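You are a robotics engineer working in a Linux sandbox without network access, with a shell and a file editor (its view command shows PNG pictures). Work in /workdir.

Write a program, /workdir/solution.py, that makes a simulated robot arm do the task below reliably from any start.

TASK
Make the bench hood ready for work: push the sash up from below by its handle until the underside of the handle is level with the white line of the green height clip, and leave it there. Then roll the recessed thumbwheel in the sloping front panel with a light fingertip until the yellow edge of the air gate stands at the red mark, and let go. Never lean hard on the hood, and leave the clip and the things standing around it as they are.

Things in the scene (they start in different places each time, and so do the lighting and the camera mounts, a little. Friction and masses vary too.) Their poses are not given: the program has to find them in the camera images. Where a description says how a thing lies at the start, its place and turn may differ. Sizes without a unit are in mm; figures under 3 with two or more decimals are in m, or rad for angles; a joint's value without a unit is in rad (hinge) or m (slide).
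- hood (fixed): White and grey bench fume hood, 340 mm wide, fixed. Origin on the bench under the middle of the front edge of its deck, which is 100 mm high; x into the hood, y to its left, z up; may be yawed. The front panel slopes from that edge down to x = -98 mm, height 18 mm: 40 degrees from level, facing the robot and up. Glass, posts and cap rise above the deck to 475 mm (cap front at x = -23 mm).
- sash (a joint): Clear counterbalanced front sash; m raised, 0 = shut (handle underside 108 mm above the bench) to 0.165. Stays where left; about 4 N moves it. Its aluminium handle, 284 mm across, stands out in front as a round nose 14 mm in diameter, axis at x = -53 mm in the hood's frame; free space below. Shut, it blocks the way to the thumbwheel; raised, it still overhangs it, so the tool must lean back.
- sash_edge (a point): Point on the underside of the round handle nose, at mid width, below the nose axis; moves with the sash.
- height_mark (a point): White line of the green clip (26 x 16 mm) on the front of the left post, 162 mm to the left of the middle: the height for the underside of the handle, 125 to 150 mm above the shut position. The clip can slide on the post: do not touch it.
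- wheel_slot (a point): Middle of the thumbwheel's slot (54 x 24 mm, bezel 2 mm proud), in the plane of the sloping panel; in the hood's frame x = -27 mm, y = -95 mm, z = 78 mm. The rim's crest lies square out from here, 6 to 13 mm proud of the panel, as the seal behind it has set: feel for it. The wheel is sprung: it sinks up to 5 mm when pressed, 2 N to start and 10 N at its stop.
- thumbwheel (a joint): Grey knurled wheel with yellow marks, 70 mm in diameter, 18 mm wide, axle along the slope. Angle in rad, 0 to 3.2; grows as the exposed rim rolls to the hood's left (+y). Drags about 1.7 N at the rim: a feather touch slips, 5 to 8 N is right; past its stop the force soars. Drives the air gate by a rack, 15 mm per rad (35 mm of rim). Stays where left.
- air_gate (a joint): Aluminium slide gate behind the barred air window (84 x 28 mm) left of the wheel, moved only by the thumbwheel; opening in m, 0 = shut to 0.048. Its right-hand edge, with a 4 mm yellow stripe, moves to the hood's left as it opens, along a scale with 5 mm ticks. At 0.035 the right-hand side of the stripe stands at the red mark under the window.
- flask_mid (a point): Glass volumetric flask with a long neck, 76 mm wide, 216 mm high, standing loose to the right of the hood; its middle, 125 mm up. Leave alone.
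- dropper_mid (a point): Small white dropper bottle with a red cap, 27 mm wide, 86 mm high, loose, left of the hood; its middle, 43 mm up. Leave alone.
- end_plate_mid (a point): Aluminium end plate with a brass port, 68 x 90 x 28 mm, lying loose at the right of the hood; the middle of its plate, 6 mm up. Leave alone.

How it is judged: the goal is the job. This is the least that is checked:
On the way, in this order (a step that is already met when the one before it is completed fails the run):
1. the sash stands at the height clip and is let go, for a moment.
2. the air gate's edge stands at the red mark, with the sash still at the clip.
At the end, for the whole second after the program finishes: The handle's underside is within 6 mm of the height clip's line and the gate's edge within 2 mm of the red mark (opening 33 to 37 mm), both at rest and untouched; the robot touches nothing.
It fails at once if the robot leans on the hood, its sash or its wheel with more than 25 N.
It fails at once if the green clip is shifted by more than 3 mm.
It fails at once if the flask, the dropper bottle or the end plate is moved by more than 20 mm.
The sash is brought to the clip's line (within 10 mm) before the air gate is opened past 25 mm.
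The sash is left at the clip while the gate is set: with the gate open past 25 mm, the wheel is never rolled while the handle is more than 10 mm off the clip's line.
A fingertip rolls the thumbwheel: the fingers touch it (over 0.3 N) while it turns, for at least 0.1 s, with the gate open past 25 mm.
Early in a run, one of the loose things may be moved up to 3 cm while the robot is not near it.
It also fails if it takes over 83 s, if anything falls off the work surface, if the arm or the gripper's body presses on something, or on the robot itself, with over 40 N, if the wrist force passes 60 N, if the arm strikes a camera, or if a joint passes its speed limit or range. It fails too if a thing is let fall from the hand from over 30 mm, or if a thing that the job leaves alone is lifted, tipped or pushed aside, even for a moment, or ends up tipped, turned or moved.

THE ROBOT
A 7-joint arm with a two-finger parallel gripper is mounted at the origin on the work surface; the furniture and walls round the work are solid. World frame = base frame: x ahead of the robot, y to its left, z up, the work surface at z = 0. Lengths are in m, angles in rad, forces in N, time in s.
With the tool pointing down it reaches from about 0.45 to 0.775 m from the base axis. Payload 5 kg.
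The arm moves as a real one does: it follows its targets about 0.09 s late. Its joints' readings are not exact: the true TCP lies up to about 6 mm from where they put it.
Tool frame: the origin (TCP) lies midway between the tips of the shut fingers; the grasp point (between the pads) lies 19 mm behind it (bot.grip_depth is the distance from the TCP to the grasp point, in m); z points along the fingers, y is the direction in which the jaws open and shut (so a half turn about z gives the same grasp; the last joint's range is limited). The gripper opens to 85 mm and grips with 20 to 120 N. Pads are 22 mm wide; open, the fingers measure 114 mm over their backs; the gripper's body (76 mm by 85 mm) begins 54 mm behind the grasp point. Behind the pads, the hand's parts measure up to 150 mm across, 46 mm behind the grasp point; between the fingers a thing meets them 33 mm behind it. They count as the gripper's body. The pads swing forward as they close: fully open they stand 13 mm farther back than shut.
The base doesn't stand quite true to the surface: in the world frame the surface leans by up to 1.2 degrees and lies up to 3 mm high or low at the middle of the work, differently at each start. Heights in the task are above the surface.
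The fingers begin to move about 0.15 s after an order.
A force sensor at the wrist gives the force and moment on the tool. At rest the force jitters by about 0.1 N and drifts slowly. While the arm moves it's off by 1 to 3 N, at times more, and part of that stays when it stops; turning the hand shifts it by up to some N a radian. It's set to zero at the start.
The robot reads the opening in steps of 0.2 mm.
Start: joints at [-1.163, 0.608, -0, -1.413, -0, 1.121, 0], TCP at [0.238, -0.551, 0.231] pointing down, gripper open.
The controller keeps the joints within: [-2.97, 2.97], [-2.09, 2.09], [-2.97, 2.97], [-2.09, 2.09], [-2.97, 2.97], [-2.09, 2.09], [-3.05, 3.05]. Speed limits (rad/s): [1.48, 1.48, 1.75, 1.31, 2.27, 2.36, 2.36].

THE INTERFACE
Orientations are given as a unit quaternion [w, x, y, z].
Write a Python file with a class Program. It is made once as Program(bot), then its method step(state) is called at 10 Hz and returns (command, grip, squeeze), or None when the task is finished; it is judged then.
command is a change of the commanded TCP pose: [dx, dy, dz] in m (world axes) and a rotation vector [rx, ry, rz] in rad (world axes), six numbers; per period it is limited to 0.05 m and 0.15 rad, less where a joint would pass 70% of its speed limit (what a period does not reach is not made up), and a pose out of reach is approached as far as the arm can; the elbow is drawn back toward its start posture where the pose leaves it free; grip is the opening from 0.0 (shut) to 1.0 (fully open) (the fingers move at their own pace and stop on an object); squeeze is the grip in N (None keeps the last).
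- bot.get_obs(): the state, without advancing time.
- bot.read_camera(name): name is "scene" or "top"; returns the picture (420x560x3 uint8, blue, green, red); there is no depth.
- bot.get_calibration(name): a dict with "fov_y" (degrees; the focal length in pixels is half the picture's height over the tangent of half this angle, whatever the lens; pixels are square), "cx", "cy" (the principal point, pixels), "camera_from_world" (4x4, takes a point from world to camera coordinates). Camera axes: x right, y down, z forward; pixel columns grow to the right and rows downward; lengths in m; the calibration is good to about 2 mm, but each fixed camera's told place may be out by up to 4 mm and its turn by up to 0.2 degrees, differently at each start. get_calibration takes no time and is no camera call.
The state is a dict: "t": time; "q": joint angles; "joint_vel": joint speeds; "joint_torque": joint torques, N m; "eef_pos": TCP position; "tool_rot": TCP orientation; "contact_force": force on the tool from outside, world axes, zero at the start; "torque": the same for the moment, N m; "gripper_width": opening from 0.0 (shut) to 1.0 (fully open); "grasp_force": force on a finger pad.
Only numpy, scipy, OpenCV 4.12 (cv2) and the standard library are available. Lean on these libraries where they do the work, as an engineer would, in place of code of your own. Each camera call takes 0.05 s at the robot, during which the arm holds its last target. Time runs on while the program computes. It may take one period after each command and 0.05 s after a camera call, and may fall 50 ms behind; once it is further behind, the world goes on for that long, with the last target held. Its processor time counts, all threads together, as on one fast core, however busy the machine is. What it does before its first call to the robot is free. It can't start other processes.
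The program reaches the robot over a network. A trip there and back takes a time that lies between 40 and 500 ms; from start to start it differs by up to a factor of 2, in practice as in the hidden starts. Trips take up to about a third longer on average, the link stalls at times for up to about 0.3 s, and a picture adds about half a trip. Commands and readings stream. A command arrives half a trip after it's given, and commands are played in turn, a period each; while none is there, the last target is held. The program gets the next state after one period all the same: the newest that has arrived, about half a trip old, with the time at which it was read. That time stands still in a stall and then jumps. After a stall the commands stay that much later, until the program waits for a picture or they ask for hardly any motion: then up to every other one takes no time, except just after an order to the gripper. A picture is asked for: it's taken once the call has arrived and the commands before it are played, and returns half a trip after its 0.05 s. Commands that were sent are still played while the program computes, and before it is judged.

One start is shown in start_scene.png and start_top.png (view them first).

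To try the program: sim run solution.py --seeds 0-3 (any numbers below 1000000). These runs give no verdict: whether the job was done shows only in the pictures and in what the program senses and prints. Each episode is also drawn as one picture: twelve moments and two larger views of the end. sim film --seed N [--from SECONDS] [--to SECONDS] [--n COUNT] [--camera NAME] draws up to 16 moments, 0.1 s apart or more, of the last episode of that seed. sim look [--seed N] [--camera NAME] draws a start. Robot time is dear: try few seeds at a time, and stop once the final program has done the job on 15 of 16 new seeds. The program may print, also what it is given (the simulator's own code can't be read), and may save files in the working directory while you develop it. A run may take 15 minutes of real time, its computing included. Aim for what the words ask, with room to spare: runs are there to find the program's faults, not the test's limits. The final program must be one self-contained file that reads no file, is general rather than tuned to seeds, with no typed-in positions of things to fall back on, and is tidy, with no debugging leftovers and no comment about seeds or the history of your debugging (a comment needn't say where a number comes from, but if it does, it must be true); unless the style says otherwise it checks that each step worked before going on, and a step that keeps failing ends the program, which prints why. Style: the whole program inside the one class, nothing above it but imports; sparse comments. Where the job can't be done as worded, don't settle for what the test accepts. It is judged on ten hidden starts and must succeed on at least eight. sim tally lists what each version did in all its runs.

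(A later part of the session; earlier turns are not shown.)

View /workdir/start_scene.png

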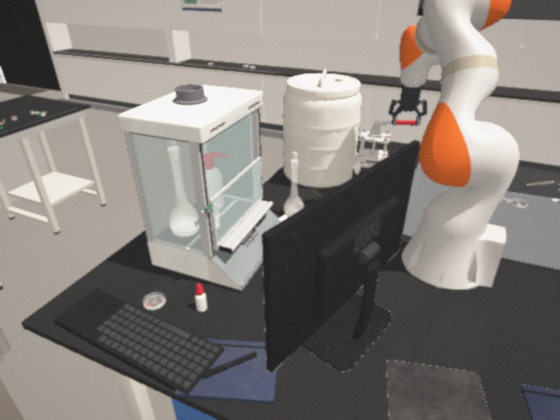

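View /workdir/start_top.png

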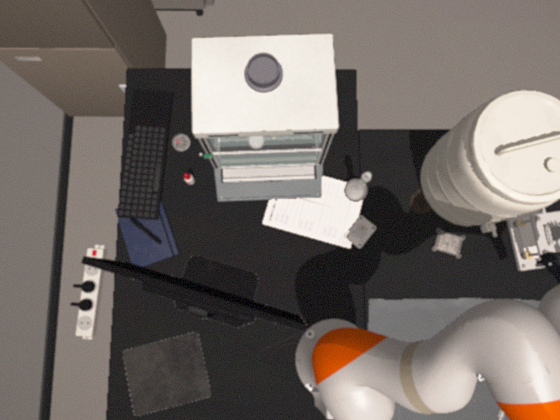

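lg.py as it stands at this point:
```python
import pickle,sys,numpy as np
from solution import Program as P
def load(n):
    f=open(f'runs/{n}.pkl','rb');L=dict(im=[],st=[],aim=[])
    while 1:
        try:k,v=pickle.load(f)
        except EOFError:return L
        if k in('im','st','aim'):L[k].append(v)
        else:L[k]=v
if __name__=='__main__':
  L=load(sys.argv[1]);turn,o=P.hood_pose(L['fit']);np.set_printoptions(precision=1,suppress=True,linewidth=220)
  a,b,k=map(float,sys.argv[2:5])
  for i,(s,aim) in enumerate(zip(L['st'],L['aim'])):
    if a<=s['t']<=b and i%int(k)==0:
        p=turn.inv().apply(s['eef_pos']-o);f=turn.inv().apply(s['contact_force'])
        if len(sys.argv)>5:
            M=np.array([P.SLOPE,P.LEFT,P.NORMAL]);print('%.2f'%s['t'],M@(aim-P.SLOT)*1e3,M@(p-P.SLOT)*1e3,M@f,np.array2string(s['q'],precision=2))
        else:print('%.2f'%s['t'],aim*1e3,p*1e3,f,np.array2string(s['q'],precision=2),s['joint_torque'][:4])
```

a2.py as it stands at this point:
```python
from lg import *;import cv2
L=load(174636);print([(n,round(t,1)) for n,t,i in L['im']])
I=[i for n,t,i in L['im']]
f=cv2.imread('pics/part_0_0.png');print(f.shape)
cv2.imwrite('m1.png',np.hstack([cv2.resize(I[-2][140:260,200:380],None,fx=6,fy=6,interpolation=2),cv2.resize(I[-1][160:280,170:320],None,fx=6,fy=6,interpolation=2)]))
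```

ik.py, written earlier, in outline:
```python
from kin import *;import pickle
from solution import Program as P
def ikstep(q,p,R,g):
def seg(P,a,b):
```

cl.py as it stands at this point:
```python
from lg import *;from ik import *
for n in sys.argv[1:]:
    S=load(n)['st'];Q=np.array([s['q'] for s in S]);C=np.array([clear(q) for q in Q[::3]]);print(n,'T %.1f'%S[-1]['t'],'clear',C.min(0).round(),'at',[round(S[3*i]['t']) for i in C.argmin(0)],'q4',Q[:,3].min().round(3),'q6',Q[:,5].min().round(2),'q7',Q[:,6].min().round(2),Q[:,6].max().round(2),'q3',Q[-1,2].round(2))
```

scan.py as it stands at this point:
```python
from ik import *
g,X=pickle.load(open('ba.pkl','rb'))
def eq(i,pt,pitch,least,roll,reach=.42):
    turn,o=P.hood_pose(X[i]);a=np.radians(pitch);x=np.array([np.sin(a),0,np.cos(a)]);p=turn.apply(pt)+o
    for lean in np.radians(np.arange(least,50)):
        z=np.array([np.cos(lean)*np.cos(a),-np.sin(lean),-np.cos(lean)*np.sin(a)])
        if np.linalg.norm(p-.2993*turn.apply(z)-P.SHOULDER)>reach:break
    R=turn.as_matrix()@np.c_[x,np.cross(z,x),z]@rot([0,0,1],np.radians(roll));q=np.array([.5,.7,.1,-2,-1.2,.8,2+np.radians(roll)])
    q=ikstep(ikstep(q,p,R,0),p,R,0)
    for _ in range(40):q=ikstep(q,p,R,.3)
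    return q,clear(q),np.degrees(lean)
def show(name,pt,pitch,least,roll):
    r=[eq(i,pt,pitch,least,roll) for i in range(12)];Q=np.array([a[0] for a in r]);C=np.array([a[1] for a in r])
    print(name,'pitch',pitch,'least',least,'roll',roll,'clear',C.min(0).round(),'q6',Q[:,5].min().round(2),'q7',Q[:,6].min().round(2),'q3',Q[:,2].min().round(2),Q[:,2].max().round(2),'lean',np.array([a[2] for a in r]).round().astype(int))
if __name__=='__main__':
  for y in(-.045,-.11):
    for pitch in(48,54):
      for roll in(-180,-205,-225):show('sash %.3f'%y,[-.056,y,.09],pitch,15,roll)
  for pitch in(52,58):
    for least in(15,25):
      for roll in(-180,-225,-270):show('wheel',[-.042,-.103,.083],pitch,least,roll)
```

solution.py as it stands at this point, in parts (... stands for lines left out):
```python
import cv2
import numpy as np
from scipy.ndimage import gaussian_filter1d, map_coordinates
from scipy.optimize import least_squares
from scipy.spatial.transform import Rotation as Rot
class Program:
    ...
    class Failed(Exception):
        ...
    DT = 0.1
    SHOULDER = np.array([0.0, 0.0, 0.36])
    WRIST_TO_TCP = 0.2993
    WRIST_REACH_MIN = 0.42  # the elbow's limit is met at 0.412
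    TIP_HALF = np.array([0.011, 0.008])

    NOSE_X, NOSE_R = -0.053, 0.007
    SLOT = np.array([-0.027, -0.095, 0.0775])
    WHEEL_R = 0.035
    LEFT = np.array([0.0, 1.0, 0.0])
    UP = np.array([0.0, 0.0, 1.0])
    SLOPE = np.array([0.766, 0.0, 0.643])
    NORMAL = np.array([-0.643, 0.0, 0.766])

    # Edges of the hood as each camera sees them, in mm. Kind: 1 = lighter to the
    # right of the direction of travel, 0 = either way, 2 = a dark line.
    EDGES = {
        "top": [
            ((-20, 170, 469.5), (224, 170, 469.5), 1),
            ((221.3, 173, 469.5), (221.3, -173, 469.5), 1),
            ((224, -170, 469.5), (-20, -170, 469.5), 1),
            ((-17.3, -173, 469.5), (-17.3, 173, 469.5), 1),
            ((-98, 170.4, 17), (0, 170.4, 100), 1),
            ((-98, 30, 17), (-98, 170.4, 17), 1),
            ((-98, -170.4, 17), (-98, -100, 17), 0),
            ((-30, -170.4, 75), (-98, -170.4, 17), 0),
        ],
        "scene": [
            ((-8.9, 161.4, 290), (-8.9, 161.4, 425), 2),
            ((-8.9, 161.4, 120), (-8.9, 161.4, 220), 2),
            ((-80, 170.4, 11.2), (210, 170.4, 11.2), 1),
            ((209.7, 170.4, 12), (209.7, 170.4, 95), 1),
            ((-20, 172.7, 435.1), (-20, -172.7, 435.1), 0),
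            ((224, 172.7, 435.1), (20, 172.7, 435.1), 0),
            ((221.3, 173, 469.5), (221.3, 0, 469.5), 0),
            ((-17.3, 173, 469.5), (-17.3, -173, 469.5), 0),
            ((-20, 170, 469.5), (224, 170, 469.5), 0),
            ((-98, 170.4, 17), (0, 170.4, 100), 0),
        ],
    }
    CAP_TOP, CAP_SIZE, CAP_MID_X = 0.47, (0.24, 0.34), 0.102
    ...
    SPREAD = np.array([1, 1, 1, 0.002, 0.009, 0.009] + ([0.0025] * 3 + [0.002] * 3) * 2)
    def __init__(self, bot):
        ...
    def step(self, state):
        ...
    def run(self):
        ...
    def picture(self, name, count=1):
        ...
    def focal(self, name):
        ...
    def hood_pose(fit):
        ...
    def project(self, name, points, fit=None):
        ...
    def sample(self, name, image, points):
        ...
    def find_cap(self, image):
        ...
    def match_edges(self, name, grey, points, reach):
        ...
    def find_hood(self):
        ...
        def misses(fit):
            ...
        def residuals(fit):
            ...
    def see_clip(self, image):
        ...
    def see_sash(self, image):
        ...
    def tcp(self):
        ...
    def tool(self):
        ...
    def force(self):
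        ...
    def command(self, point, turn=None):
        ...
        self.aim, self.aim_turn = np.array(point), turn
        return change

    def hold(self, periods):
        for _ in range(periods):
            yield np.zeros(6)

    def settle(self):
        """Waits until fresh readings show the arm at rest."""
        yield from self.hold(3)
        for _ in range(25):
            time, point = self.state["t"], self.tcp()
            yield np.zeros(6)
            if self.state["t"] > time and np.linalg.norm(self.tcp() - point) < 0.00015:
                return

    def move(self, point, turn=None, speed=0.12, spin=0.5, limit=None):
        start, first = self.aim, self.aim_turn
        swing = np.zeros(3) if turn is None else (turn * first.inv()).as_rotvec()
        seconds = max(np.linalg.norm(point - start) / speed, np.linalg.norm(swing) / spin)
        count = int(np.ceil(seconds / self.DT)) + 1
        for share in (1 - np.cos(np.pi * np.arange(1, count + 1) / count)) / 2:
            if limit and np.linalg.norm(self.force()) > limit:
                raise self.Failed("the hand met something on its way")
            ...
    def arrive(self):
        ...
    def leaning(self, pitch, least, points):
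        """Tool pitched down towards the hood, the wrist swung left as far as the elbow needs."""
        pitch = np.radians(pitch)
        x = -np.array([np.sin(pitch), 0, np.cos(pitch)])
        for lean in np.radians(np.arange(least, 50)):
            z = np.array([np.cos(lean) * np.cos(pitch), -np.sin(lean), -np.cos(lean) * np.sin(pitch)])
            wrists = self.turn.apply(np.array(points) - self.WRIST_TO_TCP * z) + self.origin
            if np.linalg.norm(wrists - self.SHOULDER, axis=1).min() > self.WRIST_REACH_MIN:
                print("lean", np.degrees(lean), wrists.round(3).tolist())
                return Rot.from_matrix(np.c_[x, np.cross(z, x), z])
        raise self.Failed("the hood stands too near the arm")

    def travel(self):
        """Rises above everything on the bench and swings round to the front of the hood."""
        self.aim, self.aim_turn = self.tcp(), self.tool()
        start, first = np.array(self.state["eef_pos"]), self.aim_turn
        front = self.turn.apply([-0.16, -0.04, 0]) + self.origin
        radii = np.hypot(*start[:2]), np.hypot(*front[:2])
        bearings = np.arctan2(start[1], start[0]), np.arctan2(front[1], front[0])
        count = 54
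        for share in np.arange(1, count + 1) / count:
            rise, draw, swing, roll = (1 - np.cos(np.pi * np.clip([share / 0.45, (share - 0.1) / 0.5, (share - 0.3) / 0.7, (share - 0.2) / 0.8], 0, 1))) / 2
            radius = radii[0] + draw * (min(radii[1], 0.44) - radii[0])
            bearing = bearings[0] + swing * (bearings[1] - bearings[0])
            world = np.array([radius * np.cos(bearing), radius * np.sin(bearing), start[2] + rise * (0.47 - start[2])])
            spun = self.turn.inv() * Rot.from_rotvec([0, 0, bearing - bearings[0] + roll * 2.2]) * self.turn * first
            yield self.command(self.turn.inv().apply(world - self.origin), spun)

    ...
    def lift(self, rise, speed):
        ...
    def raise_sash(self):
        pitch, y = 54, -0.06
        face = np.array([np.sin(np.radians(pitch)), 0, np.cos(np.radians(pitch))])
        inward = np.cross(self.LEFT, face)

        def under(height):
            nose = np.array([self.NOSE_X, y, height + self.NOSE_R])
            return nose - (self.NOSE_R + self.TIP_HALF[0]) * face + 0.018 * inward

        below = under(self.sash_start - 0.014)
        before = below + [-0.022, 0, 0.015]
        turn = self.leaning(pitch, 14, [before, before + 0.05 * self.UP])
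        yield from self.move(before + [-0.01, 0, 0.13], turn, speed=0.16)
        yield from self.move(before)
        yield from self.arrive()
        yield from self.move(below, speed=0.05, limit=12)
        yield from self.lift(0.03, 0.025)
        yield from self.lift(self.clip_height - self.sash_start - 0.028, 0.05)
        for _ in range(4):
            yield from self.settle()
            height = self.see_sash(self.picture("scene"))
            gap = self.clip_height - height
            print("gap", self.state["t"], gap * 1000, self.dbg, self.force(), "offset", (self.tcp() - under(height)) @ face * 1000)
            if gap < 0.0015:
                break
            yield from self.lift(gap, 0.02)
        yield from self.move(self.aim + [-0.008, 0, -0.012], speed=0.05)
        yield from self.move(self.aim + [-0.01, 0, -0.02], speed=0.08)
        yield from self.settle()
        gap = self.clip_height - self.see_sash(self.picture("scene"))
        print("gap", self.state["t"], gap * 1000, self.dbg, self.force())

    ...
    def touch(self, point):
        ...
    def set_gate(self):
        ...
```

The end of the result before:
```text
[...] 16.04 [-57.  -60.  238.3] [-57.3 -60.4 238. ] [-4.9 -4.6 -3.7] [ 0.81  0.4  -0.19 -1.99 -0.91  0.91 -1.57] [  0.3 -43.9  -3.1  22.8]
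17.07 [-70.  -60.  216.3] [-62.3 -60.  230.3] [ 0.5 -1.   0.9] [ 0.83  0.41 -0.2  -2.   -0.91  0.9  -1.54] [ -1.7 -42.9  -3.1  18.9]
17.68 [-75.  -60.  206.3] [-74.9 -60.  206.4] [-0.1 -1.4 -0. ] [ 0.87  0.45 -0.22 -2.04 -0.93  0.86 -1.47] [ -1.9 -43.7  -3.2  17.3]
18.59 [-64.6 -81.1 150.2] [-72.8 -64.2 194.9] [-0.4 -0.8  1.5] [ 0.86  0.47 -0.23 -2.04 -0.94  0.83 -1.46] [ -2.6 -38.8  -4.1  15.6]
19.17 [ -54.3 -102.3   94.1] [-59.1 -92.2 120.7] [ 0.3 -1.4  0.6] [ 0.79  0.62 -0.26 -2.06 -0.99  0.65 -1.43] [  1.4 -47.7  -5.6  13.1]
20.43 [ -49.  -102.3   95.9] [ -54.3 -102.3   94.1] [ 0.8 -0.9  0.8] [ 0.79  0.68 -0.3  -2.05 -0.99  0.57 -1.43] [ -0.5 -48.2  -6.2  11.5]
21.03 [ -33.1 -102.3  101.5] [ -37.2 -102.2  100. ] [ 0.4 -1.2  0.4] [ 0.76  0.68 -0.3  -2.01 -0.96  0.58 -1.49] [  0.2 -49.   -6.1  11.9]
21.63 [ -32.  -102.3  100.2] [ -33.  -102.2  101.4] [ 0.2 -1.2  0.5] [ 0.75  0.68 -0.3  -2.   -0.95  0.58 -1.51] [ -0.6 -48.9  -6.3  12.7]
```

```bash
cd /workdir; for r in "23.5 25.4" "37.6 39.6" "46.2 48.1" "64.3 66"; do python3 lg.py 174636 $r 1 n | cut -c1-62; echo; done;  python3 lg.py 174636 22 66 30 n
cat > a2.py <<'E'
from lg import *;import cv2
L=load(174636);print([(n,round(t,1)) for n,t,i in L['im']])
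I=[i for n,t,i in L['im']]
cv2.imwrite('m1.png',np.hstack([cv2.resize(I[k][160:240,230:370],None,fx=7,fy=7,interpolation=2) for k in(-4,-2)]))
E
python3 a2.py
```

View /workdir/m1.png

```text
23.52 [10.8 -7.3 13. ] [10.8 -7.2 14.6] [ 0.6 -1.   0.4] [ 0.7
23.63 [10.8 -7.3 12.6] [10.8 -7.3 14.2] [ 0.6 -1.5  0.1] [ 0.7
23.73 [10.8 -7.3 12.2] [10.8 -7.3 13.8] [ 0.5 -1.6  0.3] [ 0.7
23.81 [10.8 -7.3 11.8] [10.8 -7.2 13.5] [ 0.6 -1.3  0.3] [ 0.7
23.93 [10.8 -7.3 11.4] [10.8 -7.2 13. ] [ 0.5 -1.3 -0.2] [ 0.8
24.03 [10.8 -7.3 11. ] [10.7 -7.3 12.6] [ 0.2 -1.6  0.6] [ 0.8
24.06 [10.8 -7.3 10.6] [10.7 -7.3 12.5] [ 0.2 -1.3  0.8] [ 0.8
24.06 [10.8 -7.3 10.6] [10.7 -7.3 12.5] [ 0.2 -1.3  0.8] [ 0.8
24.32 [10.8 -7.3 10.8] [10.7 -7.3 11.6] [ 0.8 -0.5  9.3] [ 0.8
24.43 [10.8 -7.3 10.8] [10.7 -7.3 11.6] [ 0.8 -0.7  9.7] [ 0.8
24.54 [10.8 -7.3 10.8] [10.7 -7.3 11.3] [ 0.2  0.1 13. ] [ 0.8
24.62 [10.8 -7.3 10.8] [10.7 -7.4 11. ] [ 0.1  0.8 16. ] [ 0.8
24.74 [10.8 -7.3 10.8] [10.7 -7.4 10.9] [-0.1  0.1 18.2] [ 0.8
24.83 [10.8 -7.3 12.5] [10.7 -7.4 11. ] [-0.1  0.3 16.7] [ 0.8
24.94 [10.8 -7.3 16.5] [10.7 -7.4 11. ] [-0.1  0.  15.5] [ 0.8
25.04 [10.8 -7.3 20.6] [10.7 -7.4 11. ] [ 0.1 -0.3 16. ] [ 0.8
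25.13 [10.8 -7.3 22.2] [10.7 -7.4 11.1] [ 0.1 -0.1 14.9] [ 0.8
25.23 [ 8.8 -7.3 22.2] [10.7 -7.4 12.1] [ 0.7 -1.9  3.1] [ 0.8
25.33 [ 6.8 -7.3 22.2] [10.7 -7.3 15.2] [ 0.2 -1.3 -0. ] [ 0.8

37.64 [-1.2 -7.3 13.8] [-1.2 -7.3 15.6] [ 0.8 -1.7  0.1] [ 0.9
37.74 [-1.2 -7.3 13.4] [-1.2 -7.2 15.2] [ 0.8 -1.7  0.6] [ 0.9
37.84 [-1.2 -7.3 13. ] [-1.2 -7.3 14.8] [ 1.  -1.4  0.4] [ 0.9
37.93 [-1.2 -7.3 12.6] [-1.2 -7.3 14.4] [ 0.6 -1.5  0.4] [ 0.9
38.04 [-1.2 -7.3 12.2] [-1.2 -7.3 14. ] [ 0.6 -1.1  0.6] [ 0.9
38.14 [-1.2 -7.3 11.8] [-1.2 -7.3 13.6] [ 0.4 -1.5  0.3] [ 0.9
38.23 [-1.2 -7.3 11.4] [-1.2 -7.3 13.2] [ 0.7 -1.7  0.7] [ 0.9
38.34 [-1.2 -7.3 12. ] [-1.3 -7.3 12.8] [ 1.1 -1.4  2. ] [ 0.9
38.44 [-1.2 -7.3 12. ] [-1.3 -7.3 12.4] [ 1.1 -0.9  5.1] [ 0.9
38.53 [-1.2 -7.3 12. ] [-1.3 -7.3 12.1] [0.5 0.1 9.2] [ 0.92  
38.63 [-1.2 -7.3 12. ] [-1.3 -7.3 11.7] [-0.4  0.6 12.7] [ 0.9
38.73 [-1.2 -7.3 12. ] [-1.3 -7.4 11.9] [ 0.3  0.2 10.5] [ 0.9
38.84 [-1.2 -7.3 12. ] [-1.3 -7.3 12.1] [ 0.1 -0.3  8.6] [ 0.9
38.94 [-1.2 -7.3 13.5] [-1.3 -7.3 12.1] [0.2 0.  8. ] [ 0.93  
39.03 [-1.2 -7.3 17.1] [-1.3 -7.3 12.1] [ 0.2 -0.4  8.4] [ 0.9
39.14 [-1.2 -7.3 20.7] [-1.3 -7.3 12.1] [ 0.4 -0.   8.8] [ 0.9
39.23 [-1.2 -7.3 22.2] [-1.3 -7.3 12.1] [-0.  -0.1  7.9] [ 0.9
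39.34 [-3.2 -7.3 22.2] [-1.3 -7.3 13.2] [ 0.6 -0.8 -0.2] [ 0.9
39.44 [-5.2 -7.3 22.2] [-1.3 -7.3 16.2] [ 0.8 -1.5  0.2] [ 0.9
39.53 [-5.2 -7.3 22.2] [-1.2 -7.3 19.4] [ 0.5 -1.   0.5] [ 0.9

46.23 [-9.2 -7.3 14.2] [-9.2 -7.3 16. ] [ 0.5 -1.2  0.4] [ 0.9
46.33 [-9.2 -7.3 13.8] [-9.2 -7.2 15.6] [ 0.4 -1.3  0.5] [ 0.9
46.44 [-9.2 -7.3 13.4] [-9.3 -7.2 15.2] [ 0.4 -1.2  0.3] [ 0.9
46.52 [-9.2 -7.3 13. ] [-9.3 -7.2 14.8] [ 0.4 -1.2 -0.2] [ 0.9
46.64 [-9.2 -7.3 12.6] [-9.2 -7.3 14.3] [ 0.8 -1.5  0.2] [ 0.9
46.74 [-9.2 -7.3 12.2] [-9.2 -7.3 14. ] [ 0.4 -1.6  0.4] [ 0.9
46.84 [-9.2 -7.3 11.8] [-9.3 -7.2 13.6] [ 0.7 -1.   0.2] [ 0.9
46.94 [-9.2 -7.3 11.4] [-9.3 -7.2 13.2] [ 0.6 -1.1  0.4] [ 0.9
47.03 [-9.2 -7.3 12. ] [-9.3 -7.3 12.8] [ 0.6 -0.7  1.5] [ 0.9
47.13 [-9.2 -7.3 12. ] [-9.3 -7.3 12.4] [ 0.5 -0.6  3.2] [ 0.9
47.23 [-9.2 -7.3 12. ] [-9.3 -7.3 12. ] [ 0.2 -0.2  5.9] [ 0.9
47.33 [-9.2 -7.3 12. ] [-9.3 -7.3 11.7] [ 0.1 -0.2  8.4] [ 0.9
47.44 [-9.2 -7.3 12. ] [-9.3 -7.3 11.9] [ 0.4 -0.3  6.7] [ 0.9
47.53 [-9.2 -7.3 13.5] [-9.3 -7.3 12. ] [ 0.2 -1.1  5.6] [ 0.9
47.64 [-9.2 -7.3 17.1] [-9.3 -7.3 12.1] [ 0.4 -0.4  5.3] [ 0.9
47.73 [-9.2 -7.3 20.7] [-9.3 -7.3 12.1] [ 0.1 -0.7  5.7] [ 0.9
47.84 [-9.2 -7.3 22.2] [-9.3 -7.3 12.1] [ 0.3 -0.3  4.8] [ 0.9
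47.93 [-11.2  -7.3  22.2] [-9.3 -7.3 13.1] [ 1.  -0.7 -0.3] [ 
48.04 [-13.2  -7.3  22.2] [-9.3 -7.3 16.2] [ 1.1 -1.2  0.1] [ 

64.33 [-30.2  -7.3   5.4] [-30.3  -7.3   7.2] [ 0.7 -1.7  0.9]
64.44 [-30.2  -7.3   5. ] [-30.3  -7.2   6.8] [ 0.9 -1.4  0.8]
64.52 [-30.2  -7.3   4.6] [-30.3  -7.2   6.5] [ 0.9 -1.1  0.7]
64.63 [-30.2  -7.3   4.2] [-30.3  -7.3   6. ] [ 0.8 -1.3  0.4]
64.73 [-30.2  -7.3   3.8] [-30.3  -7.2   5.6] [ 0.9 -1.1  0.3]
64.84 [-30.2  -7.3   3.4] [-30.3  -7.3   5.2] [ 0.5 -1.1  0.3]
64.93 [-30.2  -7.3   3. ] [-30.3  -7.2   4.8] [ 0.8 -1.1  0.2]
65.03 [-30.2  -7.3   2.6] [-30.3  -7.3   4.4] [ 0.5 -1.4  0.4]
65.12 [-30.2  -7.3   3.2] [-30.3  -7.3   4. ] [ 0.8 -1.3  1.3]
65.23 [-30.2  -7.3   3.2] [-30.3  -7.3   3.6] [ 0.6 -0.2  6. ]
65.33 [-30.2  -7.3   3.2] [-30.3  -7.3   3.3] [ 1.1  1.5 13.3]
65.42 [-30.2  -7.3   3.2] [-30.3  -7.3   3. ] [ 1.4  3.6 21.3]
65.53 [-30.2  -7.3   3.2] [-30.3  -7.2   3.2] [ 1.2  2.4 15.6]
65.57 [-30.2  -7.3   5. ] [-30.3  -7.2   3.3] [ 1.1  1.7 14. ]
65.57 [-30.2  -7.3   9.8] [-30.3  -7.2   3.3] [ 1.1  1.7 14. ]
65.83 [-30.2  -7.3  15.7] [-30.3  -7.3   3.4] [ 1.1  1.4 12.4]
65.93 [-30.2  -7.3  20.4] [-30.3  -7.3   3.8] [ 0.8 -0.1  4.2]

23.44 [10.8 -7.3 13.4] [10.8 -7.2 14.9] [ 0.3 -0.9  0.2] [ 0.78  0.71 -0.35 -1.99 -0.92  0.55 -1.53]
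26.43 [ 6.8 -7.3 19.8] [ 6.8 -7.2 21.6] [ 0.6 -1.5  0.4] [ 0.84  0.7  -0.4  -2.01 -0.87  0.53 -1.56]
29.43 [ 6.8 -7.3 11.9] [ 6.7 -7.3 12. ] [ 0.8 -0.  10.9] [ 0.85  0.74 -0.43 -1.99 -0.84  0.51 -1.58]
32.44 [ 2.8 -7.3 16.2] [ 2.8 -7.3 18.3] [ 0.7 -1.2  0.3] [ 0.88  0.73 -0.45 -2.01 -0.83  0.5  -1.58]
35.43 [-1.2 -7.3 22.2] [-0.5 -7.2 22.2] [ 0.3 -1.7 -0.1] [ 0.92  0.73 -0.49 -2.02 -0.78  0.48 -1.61]
38.44 [-1.2 -7.3 12. ] [-1.3 -7.3 12.4] [ 1.1 -0.9  5.1] [ 0.92  0.76 -0.51 -2.01 -0.76  0.46 -1.62]
41.44 [-5.2 -7.3 16.2] [-5.2 -7.3 18. ] [ 0.6 -0.8  0.1] [ 0.95  0.76 -0.53 -2.02 -0.74  0.45 -1.63]
44.42 [-9.2 -7.3 21.4] [-9.2 -7.3 22.3] [ 0.5 -1.   0.2] [ 0.98  0.76 -0.55 -2.04 -0.72  0.45 -1.64]
47.44 [-9.2 -7.3 12. ] [-9.3 -7.3 11.9] [ 0.4 -0.3  6.7] [ 0.97  0.79 -0.56 -2.02 -0.71  0.43 -1.65]
50.42 [-13.2  -7.3  14.6] [-13.3  -7.2  16.5] [ 0.4 -1.2 -0.1] [ 1.    0.79 -0.57 -2.03 -0.69  0.42 -1.66]
53.44 [-17.2  -7.3  21.8] [-17.3  -7.3  22.3] [ 0.9 -0.9 -0.3] [ 1.02  0.78 -0.59 -2.05 -0.66  0.42 -1.67]
56.43 [-17.2  -7.3   9.8] [-17.2  -7.3  11.6] [ 0.6 -1.5  0.2] [ 1.02  0.81 -0.6  -2.03 -0.65  0.4  -1.68]
59.43 [-23.7  -7.3  22.2] [-17.2  -7.3  13.6] [ 0.6 -1.6  0.2] [ 1.03  0.81 -0.61 -2.03 -0.63  0.4  -1.7 ]
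62.44 [-30.2  -7.3  13. ] [-30.3  -7.2  14.8] [ 0.9 -1.1  0.6] [ 1.06  0.83 -0.63 -2.05 -0.61  0.37 -1.68]
65.42 [-30.2  -7.3   3.2] [-30.3  -7.3   3. ] [ 1.4  3.6 21.3] [ 1.05  0.86 -0.63 -2.03 -0.6   0.36 -1.69]
[('top', 0.0), ('scene', 0.0), ('scene', 14.1), ('scene', 16.2), ('scene', 17.8), ('top', 19.7), ('scene', 19.7), ('top', 66.1), ('scene', 66.1)]
```

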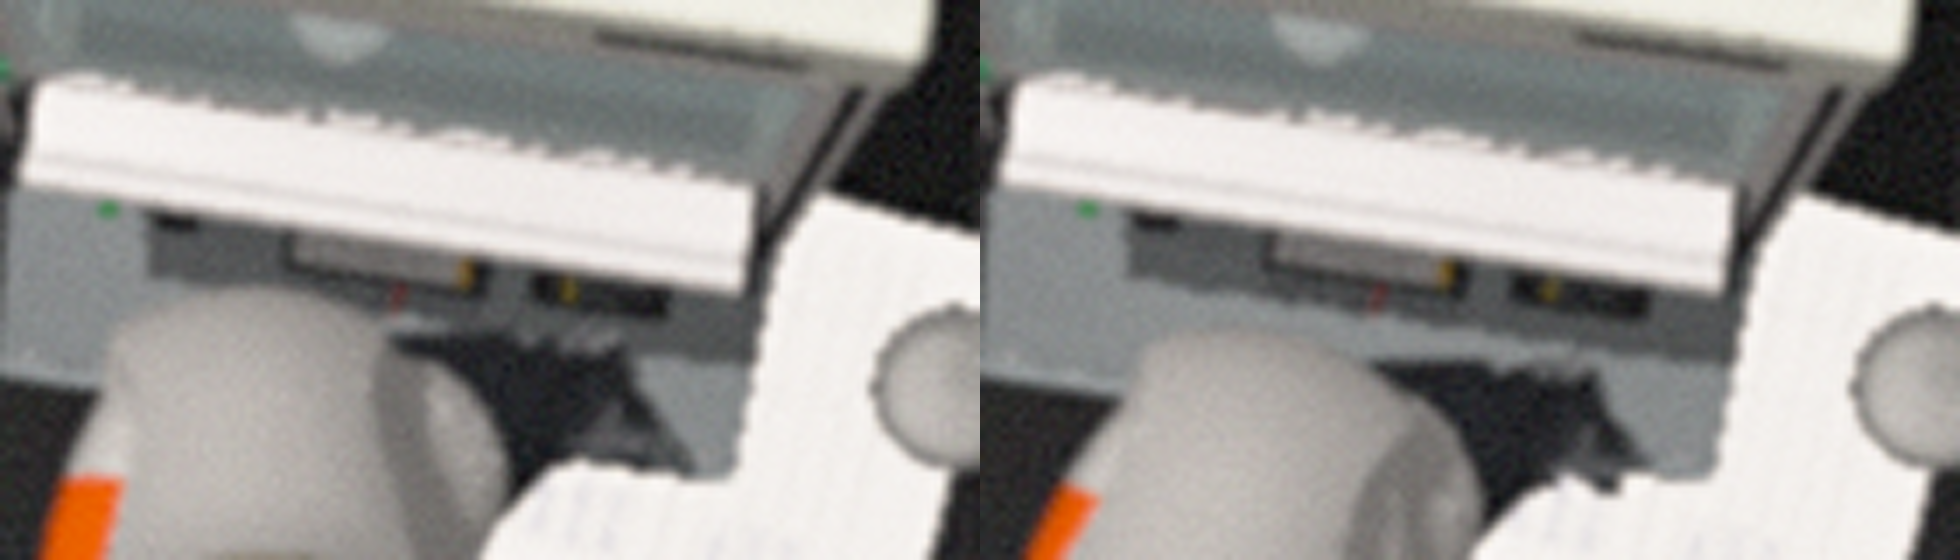

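```bash
cd /workdir; sed -i 's/d\[0\]=0/d[0]=d[6]=0/' ik.py; cat > scan.py <<'E'
from ik import *;from lg import load
g,X=pickle.load(open('ba.pkl','rb'))
def replay(S,gain):
    q=S[0]['q'];out=[]
    for a,b in zip(S,S[1:]):
        if np.linalg.norm(a['eef_pos']-b['eef_pos'])>1e-4:q=ikstep(q,b['eef_pos'],Ro.from_quat(b['tool_rot'],scalar_first=True).as_matrix(),gain)
        out.append((q[2],b['q'][2]))
    return np.array(out)[60::40].T
def ori(turn,o,pts,pitch,least,reach=.42):
    a=np.radians(pitch);x=-np.array([np.sin(a),0,np.cos(a)])
    for lean in np.radians(np.arange(least,50)):
        z=np.array([np.cos(lean)*np.cos(a),-np.sin(lean),-np.cos(lean)*np.sin(a)])
        if np.linalg.norm(turn.apply(np.array(pts)-.2993*z)+o-P.SHOULDER,axis=1).min()>reach:break
    return turn*Ro.from_matrix(np.c_[x,np.cross(z,x),z]),np.degrees(lean)
def sim(x,sp,sy,sl,wp,wl,gain):
    turn,o=P.hood_pose(x);W=lambda p:turn.apply(p)+o
    Rs,l1=ori(turn,o,[[-.079,sy,.1],[-.079,sy,.15]],sp,sl);Rw,l2=ori(turn,o,[[-.042,-.11,.09],[-.048,-.11,.093]],wp,wl)
    q=np.array([-.04,.04,.44,-1.57,0,1.54,-2.16]);p,R=fk(q)[:2];R=Ro.from_matrix(R);Q=[];ph=[]
    for k,(t,Rt,n) in enumerate([([-.089,sy,.23],Rs,17),([-.079,sy,.1],Rs,12),([-.057,sy,.087],Rs,8),([-.057,sy,.24],Rs,50),([-.075,sy,.21],Rs,8),([-.05,-.1,.095],Rw,14),([-.038,-.1,.085],Rw,230)]):
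        t=W(t);sw=(Rt*R.inv()).as_rotvec()
        for s in (1-np.cos(np.pi*np.arange(1,n+1)/n))/2:q=ikstep(q,p+s*(t-p),(Ro.from_rotvec(s*sw)*R).as_matrix(),gain);Q.append(q);ph.append(k)
        p,R=t,Rt
    Q=np.array(Q);C=np.array([clear(q) for q in Q[::4]]);m=np.array(ph)[::4]<5
    return np.r_[l1,l2,C[m].min(0)[:2],C[~m].min(0)[:2],Q[:,2].max()*100,Q[-1,2]*100,np.abs(Q[:,5]).min()*100,Q[:,4].min()*100,Q[:,6].min()*100,Q[:,6].max()*100,np.abs(np.diff(Q,axis=0)).max()*100].round().astype(int)
if __name__=='__main__':
  for S in(pickle.load(open('old174636.pkl','rb'))['st'],load(174636)['st']):
    for gain in(.035,.07):print(gain,replay(S,gain))
  from multiprocessing import Pool
  for a in[(54,-.06,14,60,15,.05),(56,-.06,0,63,-10,.05)]:
    print(a,'lean lean | upper fore (sash) | upper fore (wheel) | q3max q3end |q6|min q5min q7min q7max dqmax')
    print(np.array(Pool(4).starmap(sim,[(x,*a) for x in X])))
E
OMP_NUM_THREADS=1 python3 scan.py
```

```text
0.035 [[ 0.52 -0.02 -0.17 -0.25 -0.34 -0.41 -0.46 -0.5 ]
 [ 0.37 -0.06 -0.22 -0.28 -0.35 -0.4  -0.43 -0.46]]
0.07 [[ 0.34 -0.24 -0.36 -0.36 -0.45 -0.51 -0.56 -0.58]
 [ 0.37 -0.06 -0.22 -0.28 -0.35 -0.4  -0.43 -0.46]]
0.035 [[ 0.59  0.06 -0.09 -0.24 -0.33 -0.4  -0.45 -0.5  -0.54 -0.57 -0.6  -0.61 -0.63 -0.66 -0.66]
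 [ 0.41 -0.06 -0.17 -0.3  -0.38 -0.42 -0.45 -0.5  -0.53 -0.55 -0.57 -0.59 -0.6  -0.63 -0.63]]
0.07 [[ 0.41 -0.18 -0.3  -0.37 -0.47 -0.53 -0.58 -0.61 -0.63 -0.65 -0.66 -0.66 -0.67 -0.69 -0.69]
 [ 0.41 -0.06 -0.17 -0.3  -0.38 -0.42 -0.45 -0.5  -0.53 -0.55 -0.57 -0.59 -0.6  -0.63 -0.63]]
(54, -0.06, 14, 60, 15, 0.05) lean lean | upper fore (sash) | upper fore (wheel) | q3max q3end |q6|min q5min q7min q7max dqmax
[[  26   24   93  107   97  110   43  -64   39 -122 -216 -109   11]
 [  28   15   91  125   93  142   43  -62    5 -148 -268 -116   12]
 [  14   15   99  105  100  112   43  -65   27 -135 -216 -103   11]
 [  14   15  109  213   81  227   43  -51    9 -191 -276  -99   14]
 [  14   15   98  130   94  137   43  -63   27 -135 -216 -111   11]
 [  14   15   92  172   79  178   43  -58   23 -143 -233 -118   11]
 [  18   15   99  163   86  175   43  -63   14 -152 -249 -113   12]
 [  21   19   96   96  102   99   43  -70   27 -131 -216 -105   11]
 [  17   15   98  132   92  142   43  -64   14 -155 -246 -111   12]
 [  18   15  100  173   85  189   43  -56    9 -169 -270 -111   12]
 [  14   15   94  192   78  202   43  -56   21 -144 -241 -121   11]
 [  22   19   94  114   96  113   43  -71   27 -129 -216 -108   11]]
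(56, -0.06, 0, 63, -10, 0.05) lean lean | upper fore (sash) | upper fore (wheel) | q3max q3end |q6|min q5min q7min q7max dqmax
[[  25   21   96  113   99  128   43  -61   36 -119 -216 -116   10]
 [  26  -10   94  132  135  154   50   38    5 -145 -335 -123   19]
 [  12    8  102  112  102  139   43  -55   18 -132 -227 -108   11]
 [   0  -10  117  238  147  260   43   36    0  -39 -351 -217   13]
 [  11    3  102  138  104  166   43  -43   12 -134 -252 -116   10]
 [   0  -10   92  165  134  215   43   21    0 -102 -309 -168   11]
 [  16  -10  102  169  136  196   43   29    5 -146 -321 -122   14]
 [  20   16   98  103  102  122   43  -63   27 -127 -216 -112   11]
 [  15  -10  100  139  134  167   43   27    3 -149 -318 -119   13]
 [  15  -10  103  179  137  207   52   35   12 -164 -342 -118   14]
 [   0  -10   98  195  139  234   43   24    0  -82 -318 -197   12]
 [  21   16   96  121   97  136   43  -64   27 -126 -216 -114   11]]
```

```bash
cd /workdir; python3 - <<'E'
s=open('scan.py').read()
s=s.replace("x=-np.array([np.sin(a)","x=np.array([np.sin(a)").replace("1.54,-2.16]","1.54,.02]")
s=s.replace("np.abs(Q[:,5]).min()*100,","*[min(np.linalg.svd(fk(q)[2])[1][-1] for q in Q[np.isin(ph,k)][::2])*1000 for k in([0,1],[2,3,4],[5],[6])],")
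a=s.index("  for S in(");b=s.index("  from multi");s=s[:a]+s[b:]
s=s.replace("[(54,-.06,14,60,15,.05),(56,-.06,0,63,-10,.05)]","[(56,-.06,0,63,-10,.045),(56,0,-10,63,-10,.045),(54,-.03,0,62,-5,.045)]").replace("|q6|min","sv(approach sash transit wheel)")
s=s.replace("if __name__","for a in[(.55,.12,.1),(.55,.24,-.16),(.55,.24,.15),(.69,.2,-.15),(.6,.1,-.15),(.6,.1,.15)]:X.append(np.r_[a,np.zeros(15)])\nif __name__")
open('scan.py','w').write(s)
E
OMP_NUM_THREADS=1 python3 scan.py
```

```text
(56, -0.06, 0, 63, -10, 0.045) lean lean | upper fore (sash) | upper fore (wheel) | q3max q3end sv(approach sash transit wheel) q5min q7min q7max dqmax
[[  25   21   96  114   99  129   43  -60  182  176  152  152 -120    3  199   18]
 [  26  -10   94  132  135  154   50   38  143  137   67   94 -145  -21  191   18]
 [  12    8  102  112  102  139   43  -55  130  123  113  114 -133    3  206   18]
 [   0  -10  118  239  147  260   43   36  101  116  116  198  -24  -37   28   13]
 [  11    3  102  137  104  166   43  -43  117  110  102  104 -133    2  198   17]
 [   0  -10   93  168  134  215   43   21   76  116  120  157  -87    2  131   13]
 [  16  -10  101  168  137  196   43   29  100   97   84  104 -145   -7  192   16]
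 [  20   16   98  104  102  123   43  -63  161  154  131  131 -128    3  203   19]
 [  15  -10  100  138  134  167   43   27  102   98   79   96 -149   -3  195   16]
 [  15  -10  101  176  137  207   52   35   67   68   89  135 -163  -27  197   15]
 [   0  -10   99  197  139  234   43   24   90  121  121  169  -70   -4  104   12]
 [  21   16   96  121   97  136   43  -64  165  158  131  131 -126    3  200   18]
 [  45   35   76  121   85  106   43  -76  206  199  137  134 -134    3  196   19]
 [  13   11  102   95  106  120   44  -57  153  145  140  140 -123    3  205   19]
 [  27   16   94   96  101  114   44  -63  162  155   96   95 -138    2  194   18]
 [   0  -10   87  182  118  225   43    6   98  105  146  163  -89    2  145   13]
 [  22   12   99  165   95  185   43  -57  143  137   96   97 -135    2  194   17]
 [  39  -10   84  161  128  170   78   49  170  162   51  124 -153  -56  193   30]]
(56, 0, -10, 63, -10, 0.045) lean lean | upper fore (sash) | upper fore (wheel) | q3max q3end sv(approach sash transit wheel) q5min q7min q7max dqmax
[[  14   21  102  105   99  129   43  -60  148  140  153  153 -126    3  204   19]
 [  17  -10  100  119  137  149   49   38  115  110   74  100 -145  -21  193   18]
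 [   1    8  104  105  102  138   43  -55   82   75  115  117 -150    3  222   19]
 [ -10  -10  137  253  152  267   43   36  109  123  123  197    0  -37    2   13]
 [   0    3  103  127  104  166   43  -43   60   53  108  113 -148    2  215   17]
 [ -10  -10  103  189  134  221   43   21   94  112  112  165  -36    2   72   13]
 [   6  -10  101  154  138  194   43   29   48   45   90  113 -152   -7  203   15]
 [   9   16  103   95  102  122   43  -63  122  114  132  133 -137    3  211   19]
 [   5  -10  102  124  135  165   43   27   52   52   83  103 -161   -4  210   16]
 [   6  -10   93  136  137  199   45   35   44   64  116  164 -127  -27  172   15]
 [ -10  -10  113  215  142  240   43   24  101  114  114  175  -21   -4   50   13]
 [  10   16  101  113   97  136   43  -64  127  119  132  132 -134    3  207   19]
 [  36   35   87  103   86  105   44  -77  192  184  136  134 -133    3  196   19]
 [   2   11  105   88  106  119   43  -57  109  100  141  142 -136    3  216   19]
 [  18   16  101   82  101  107   44  -63  137  130   98   98 -139    2  197   18]
 [ -10  -10   89  190  118  229   43    6  117  143  143  173  -52    2  103   12]
 [  13   12  101  155   95  182   43  -57  114  108  101  103 -136    2  198   17]
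 [  32  -10   90  142  133  160   77   49  156  150   54  126 -149  -56  192   30]]
(54, -0.03, 0, 62, -5, 0.045) lean lean | upper fore (sash) | upper fore (wheel) | q3max q3end sv(approach sash transit wheel) q5min q7min q7max dqmax
[[  21   22   97  103   98  123   43  -62  173  166  153  153 -125    3  207   19]
 [  24    8   94  117  104  139   43  -38  143  137   61   65 -148    2  199   18]
 [   8    9  101  102  102  129   43  -59  120  111  109  110 -144    3  219   20]
 [   0   -5  106  220  141  245   43   22   88  110  111  181  -41  -20   52   13]
 [   7    4  101  127  102  157   43  -48  103   97   94   96 -147    2  213   18]
 [   0   -5   88  137  120  199   43    0   55  103  124  147 -114    2  168   16]
 [  14   -5  100  157  132  185   43    8  101   97   70   81 -152    2  203   17]
 [  16   17   99   92  102  114   44  -65  152  143  131  131 -135    3  212   20]
 [  13   -5   99  125  123  153   43    5  103   99   65   74 -156    2  206   18]
 [  14   -5  100  165  133  194   43   19   79   81   72  100 -171  -12  208   17]
 [   0   -5   89  171  129  220   43    5   73  120  123  156  -91    2  135   14]
 [  17   17   96  110   97  129   43  -66  155  147  131  131 -133    3  209   19]
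 [  42   36   78  107   85  102   44  -76  206  197  138  134 -135    3  201   20]
 [   8   12  103   84  106  110   44  -59  136  126  139  139 -135    3  218   20]
 [  24   18   95   82  101  100   45  -68  158  150   97   96 -142    3  202   19]
 [   0   -5   83  165  105  211   43  -13   85   90  147  158 -102    2  166   15]
 [  19   14   98  154   91  175   43  -63  138  131   95   96 -140    2  203   18]
 [  37   -5   84  147  128  157   43  -18  170  162    6   71 -172    2  199   19]]
```

```bash
cd /workdir; python3 - <<'E'
s=open('solution.py').read()
s=s.replace("x = -np.array([np.sin(pitch), 0, np.cos(pitch)])\n        for lean","x = np.array([np.sin(pitch), 0, np.cos(pitch)])\n        for lean")
s=s.replace(" + roll * 2.2","").replace("rise, draw, swing, roll =","rise, draw, swing =").replace(", (share - 0.2) / 0.8]","]").replace("count = 54","count = 44")
a=s.index("    def settle");b=s.index("    def move")
s=s[:a]+'''    def settle(self):
        """Waits until fresh readings show the arm at rest."""
        still = 0
        for _ in range(30):
            time, point = self.state["t"], self.tcp()
            yield np.zeros(6)
            if self.state["t"] > time:
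                still = still + 1 if np.linalg.norm(self.tcp() - point) < 0.00012 else 0
                if still >= (1 if np.linalg.norm(self.tcp() - self.aim) < 0.0003 else 5):
                    return

'''+s[b:]
s=s.replace("pitch, y = 54, -0.06","pitch, y = 56, -0.05").replace("self.sash_start - 0.014","self.sash_start - 0.019").replace("self.leaning(pitch, 14,","self.leaning(pitch, 0,")
s=s.replace("""        yield from self.lift(0.03, 0.025)
        yield from self.lift(self.clip_height - self.sash_start - 0.028, 0.05)""","""        yield from self.lift(0.034, 0.025)
        yield from self.lift(self.clip_height - self.sash_start - 0.034, 0.05)""")
s=s.replace("""            if gap < 0.0015:""","""            self.slope_error = (self.tcp() - under(height)) @ face
            if gap < 0.0015:""")
a=s.index("    def touch")
s=s[:a]+'''    def see_gate(self):
        """Opening of the gate from its yellow stripe and the red mark, or None if hidden."""
        image = self.picture("top", 2)
        y, s = np.meshgrid(np.arange(-0.045, 0.025, 0.00025), np.arange(-0.036, 0.012, 0.001))
        points = self.SLOT * [1, 0, 1] + y[..., None] * self.LEFT + s[..., None] * self.SLOPE
        blue, green, red = np.moveaxis(self.sample("top", image, points), 2, 0)
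        y, s = y[0], s[:, 0]

        def peak(profile):
            profile = gaussian_filter1d(profile - np.median(profile), 3)
            weight = np.clip(profile - 0.35 * profile.max(), 0, None) * (np.abs(y - y[profile.argmax()]) < 0.007)
            return np.average(y, weights=weight), profile.max()

        stripe, yellowness = peak(((red + green) / 2 - blue)[s > -0.014].mean(0))
        mark, redness = peak((red - (green + blue) / 2)[s < -0.018].mean(0))
        print("   see %.1f stripe %.2f (%.0f) mark %.2f (%.0f)" % (self.state["t"], stripe * 1000, yellowness, mark * 1000, redness))
        if yellowness < 4:
            return None
        return self.GATE_GOAL + stripe - 0.002 - 0.0

    def panel(self, y, height):
        """TCP for the fingertip's edge over the wheel, at y from the slot's middle."""
        return self.base + y * self.LEFT + height * self.NORMAL

    def on_panel(self, point):
        return (point - self.base) @ self.LEFT, (point - self.base) @ self.NORMAL

    def rim(self, y):
        """How the fingertip's height on the rim varies with y, from the wheel's middle."""
        across = np.asarray(y)[..., None] + self.edge @ self.LEFT
        return (np.sqrt(np.clip(self.WHEEL_R ** 2 - across ** 2, 0, None)) - self.WHEEL_R - self.edge @ self.NORMAL).max(-1)

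    def load(self):
        return self.force() @ self.NORMAL

    def feel(self, y, height):
        """Lowers the fingertip from a height until it touches; returns the height of the touch."""
        yield from self.move(self.panel(y, height), speed=0.04, limit=12)
        yield from self.settle()
        self.bias = self.bias + self.force()
        before = now = self.load(), self.on_panel(self.tcp())[1]
        while now[0] < 1.3:
            if now[1] < -0.005:
                raise self.Failed("the fingertip did not find the thumbwheel")
            height = max(height - 0.00035, min(height, now[1] - 0.0017))
            yield self.command(self.panel(y, height))
            before, now = now, (self.load(), self.on_panel(self.tcp())[1])
        touch = np.interp(1.3, *zip(before, now))
        yield self.command(self.panel(y, touch - 0.0004))
        print("   touch %.1f y %.1f h %.2f" % (self.state["t"], y * 1000, touch * 1000))
        return touch

    def gauge_wheel(self):
        """Feels both flanks of the rim for its middle, its height and its stiffness."""
        ys = self.crest + np.array([0.007, -0.007])
        left = yield from self.feel(ys[0], 0.02)
        yield from self.move(self.panel(ys[0], left + 0.004), speed=0.03)
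        right = yield from self.feel(ys[1], left + 0.004)
        shifts = np.arange(-0.01, 0.0101, 0.0001)
        misfit = self.rim(ys[0] - shifts) - self.rim(ys[1] - shifts) - (left - right)
        self.middle = shifts[((misfit / 0.0002) ** 2 + (shifts / 0.004) ** 2).argmin()]
        self.top = right - self.rim(ys[1] - self.middle)
        self.stiffness = 10000.0
        last = None
        for _ in range(5):
            yield from self.settle()
            load, height = self.load(), self.on_panel(self.tcp())[1]
            print("   press %.1f h %.2f F %.1f" % (self.state["t"], height * 1000, load))
            if last:
                self.stiffness = np.clip((load - last[0]) / max(last[1] - height, 1e-4), 1600, 10000)
            goal = height + (load - self.PRESS) / self.stiffness
            if abs(load - self.PRESS) < 1.5 or load > self.PRESS:
                break
            last = load, height
            yield from self.move(self.panel(ys[1], min(goal, height - 0.0004)), speed=0.01)
        self.level = goal - self.rim(ys[1] - self.middle)
        print("   middle %.1f top %.2f level %.2f k %.0f" % (self.middle * 1000, self.top * 1000, self.level * 1000, self.stiffness))
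        yield from self.move(self.panel(ys[1], self.top + 0.003), speed=0.03)

    def roll(self, length):
        """One stroke over the crest, holding a light load."""
        ys = self.middle + self.crest + length * np.array([-0.5, 0.5])
        clear = self.top + self.rim(self.crest) + 0.003
        yield from self.move(self.panel(ys[0], clear), speed=0.04, limit=12)
        yield from self.move(self.panel(ys[0], self.level + self.rim(ys[0] - self.middle)), speed=0.012, limit=18)
        count = int(abs(length) / 0.01 / self.DT) + 3
        loads = []
        for y in np.r_[np.full(2, ys[0]), np.linspace(*ys, count), np.full(2, ys[1])]:
            load = self.load()
            if load > 18:
                raise self.Failed("the load on the thumbwheel is too high")
            seen_y, seen_height = self.on_panel(self.tcp())
            depth = seen_height - self.rim(seen_y - self.middle)
            if depth < self.level + 0.0004:
                self.level += 0.25 * (depth + (load - self.PRESS) / max(2 * self.stiffness, 5000) - self.level)
            loads.append(load)
            yield self.command(self.panel(y, self.level + self.rim(y - self.middle)))
        print("   roll %.1f" % (length * 1000), np.round(loads, 0).astype(int).tolist(), "level %.2f" % (self.level * 1000))
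        yield from self.move(self.panel(ys[1], clear), speed=0.02)

    def set_gate(self):
        over = np.array([self.NOSE_X, 0, self.clip_height + self.NOSE_R]) - (self.SLOT + [-0.013, 0, -0.001])
        pitch = min(63, np.degrees(np.arctan2(over[2], -over[0]) - np.arcsin(0.072 / np.hypot(over[0], over[2]))))
        spot = self.SLOT + self.slope_error * self.SLOPE
        turn = self.leaning(pitch, -8, [spot - 0.011 * self.SLOPE + h * self.NORMAL - 0.015 * self.LEFT for h in (0.005, 0.022)])
        edge = turn.apply([[self.TIP_HALF[0], share * self.TIP_HALF[1], 0] for share in np.linspace(-1, 1, 33)])
        lowest = (edge @ self.NORMAL).min() * self.NORMAL + (edge @ self.SLOPE).mean() * self.SLOPE
        self.base, self.edge = spot - lowest, edge - lowest
        ys = np.arange(-0.015, 0.0151, 0.0005)
        self.crest = ys[(self.rim(ys - 0.008) + self.rim(ys + 0.008)).argmax()]
        print("pitch", pitch, "crest", self.crest)
        yield from self.move(self.panel(self.crest + 0.007, 0.022), turn)
        yield from self.arrive()
        self.see_gate()
        yield from self.gauge_wheel()
        opening, variance = 0.0, 1.0
        for _ in range(9):
            yield from self.hold(1)
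            seen = self.see_gate()
            if seen is None:
                raise self.Failed("the gate's yellow stripe is not in view")
            gain = variance / (variance + 0.0007 ** 2)
            print("gate pred %.2f seen %.2f" % (opening * 1000, seen * 1000))
            opening, variance = opening + gain * (seen - opening), variance * (1 - gain)
            rim = (self.GATE_GOAL - opening) / self.GATE_PER_RIM
            if abs(self.GATE_GOAL - opening) < 0.0005:
                break
            length = rim / np.ceil(abs(rim) / 0.016)
            yield from self.roll(length)
            opening, variance = opening + length * self.GATE_PER_RIM, variance + 0.0003 ** 2
        yield from self.move(self.aim + 0.015 * self.NORMAL)
'''
s=s.replace("    WHEEL_R = 0.035\n","    WHEEL_R = 0.035\n    PRESS = 6.0\n    GATE_GOAL, GATE_PER_RIM = 0.035, 15 / 35\n")
open('solution.py','w').write(s)
E
cat solution.py wrap.txt > dev.py; sim run dev.py --seeds 3-3; python3 cl.py 172431
```

```text
seed 3: ran (54.52 s, 0.28 s of it while the program computed)
  peaks (forces smoothed over 0.04 s; joint_speed as a share of its limit): {'wrist_N': 6.76, 'joint_speed': 0.47}
  printed:
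    log 172431
    hood [0.689 0.096 0.026], clip 248.1 mm, handle 110.0 mm
    lean 0.0 [[0.435, 0.039, 0.333], [0.434, 0.039, 0.383]]
    gap 14.1583 24.184427904262034 (np.float32(0.98880434), np.float64(0.01375)) [-3.20820499 -1.82208847 -4.17412884] offset 2.1720350794277863
    gap 16.725 -0.4405720957379733 (np.float32(1.2634544), np.float64(0.013000000000000001)) [-4.24694319 -2.4684536  -4.31719667] offset 1.8516817454629548
    gap 18.225 -0.31557209573798706 (np.float32(1.2904906), np.float64(0.012750000000000001)) [ 0.75113359 -0.44078372  0.42385691]
    lean -8.0 [[0.509, -0.061, 0.335], [0.498, -0.061, 0.348]]
    pitch 62.122486930461484 crest 0.004500000000000018
       see 20.0 stripe -26.98 (34) mark -7.19 (25)
       touch 25.2 y 11.5 h 7.44
       touch 28.2 y -2.5 h 6.71
       press 28.6 h 6.33 F 2.0
       press 29.1 h 5.97 F 2.4
       press 29.9 h 3.80 F 5.6
       middle -0.7 top 7.72 level 4.55 k 1600
       see 30.4 stripe -26.84 (35) mark -7.14 (25)
    gate pred 0.00 seen 6.16
       roll 13.5 [3, 4, 6, 6, 6, 6, 6, 6, 6, 6, 6, 6, 6, 5, 5, 5, 5, 5, 5, 5] level 4.44
       see 34.5 stripe -20.76 (29) mark -7.20 (25)
    gate pred 11.93 seen 12.24
       roll 13.4 [4, 5, 6, 6, 6, 6, 6, 6, 5, 6, 6, 6, 5, 5, 5, 5, 5, 5, 5, 5] level 4.41
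       see 38.9 stripe -14.97 (35) mark -7.18 (24)
    gate pred 17.82 seen 18.03
       roll 13.3 [4, 5, 6, 6, 6, 6, 6, 6, 6, 6, 6, 6, 6, 6, 5, 5, 5, 5, 5, 5] level 4.44
       see 43.3 stripe -9.93 (32) mark -7.23 (24)
    gate pred 23.61 seen 23.07
       roll 13.5 [4, 5, 6, 6, 6, 6, 6, 6, 6, 6, 6, 6, 6, 5, 5, 5, 5, 6, 5, 5] level 4.41
       see 47.7 stripe -4.20 (29) mark -7.11 (24)
    gate pred 29.20 seen 28.80
       roll 13.9 [4, 5, 6, 6, 6, 6, 6, 6, 6, 6, 6, 6, 6, 5, 5, 5, 6, 5, 5, 5] level 4.40
       see 52.2 stripe 2.43 (29) mark -7.13 (24)
    gate pred 35.00 seen 35.43
seed 3 drawn, picture: /workdir/pics/film_16_3.png
1 run
172431 T 53.0 clear [111. 234. 294.] at [10, 9, 8] q4 -2.032 q6 -0.16 q7 -0.29 0.37 q3 0.31
```

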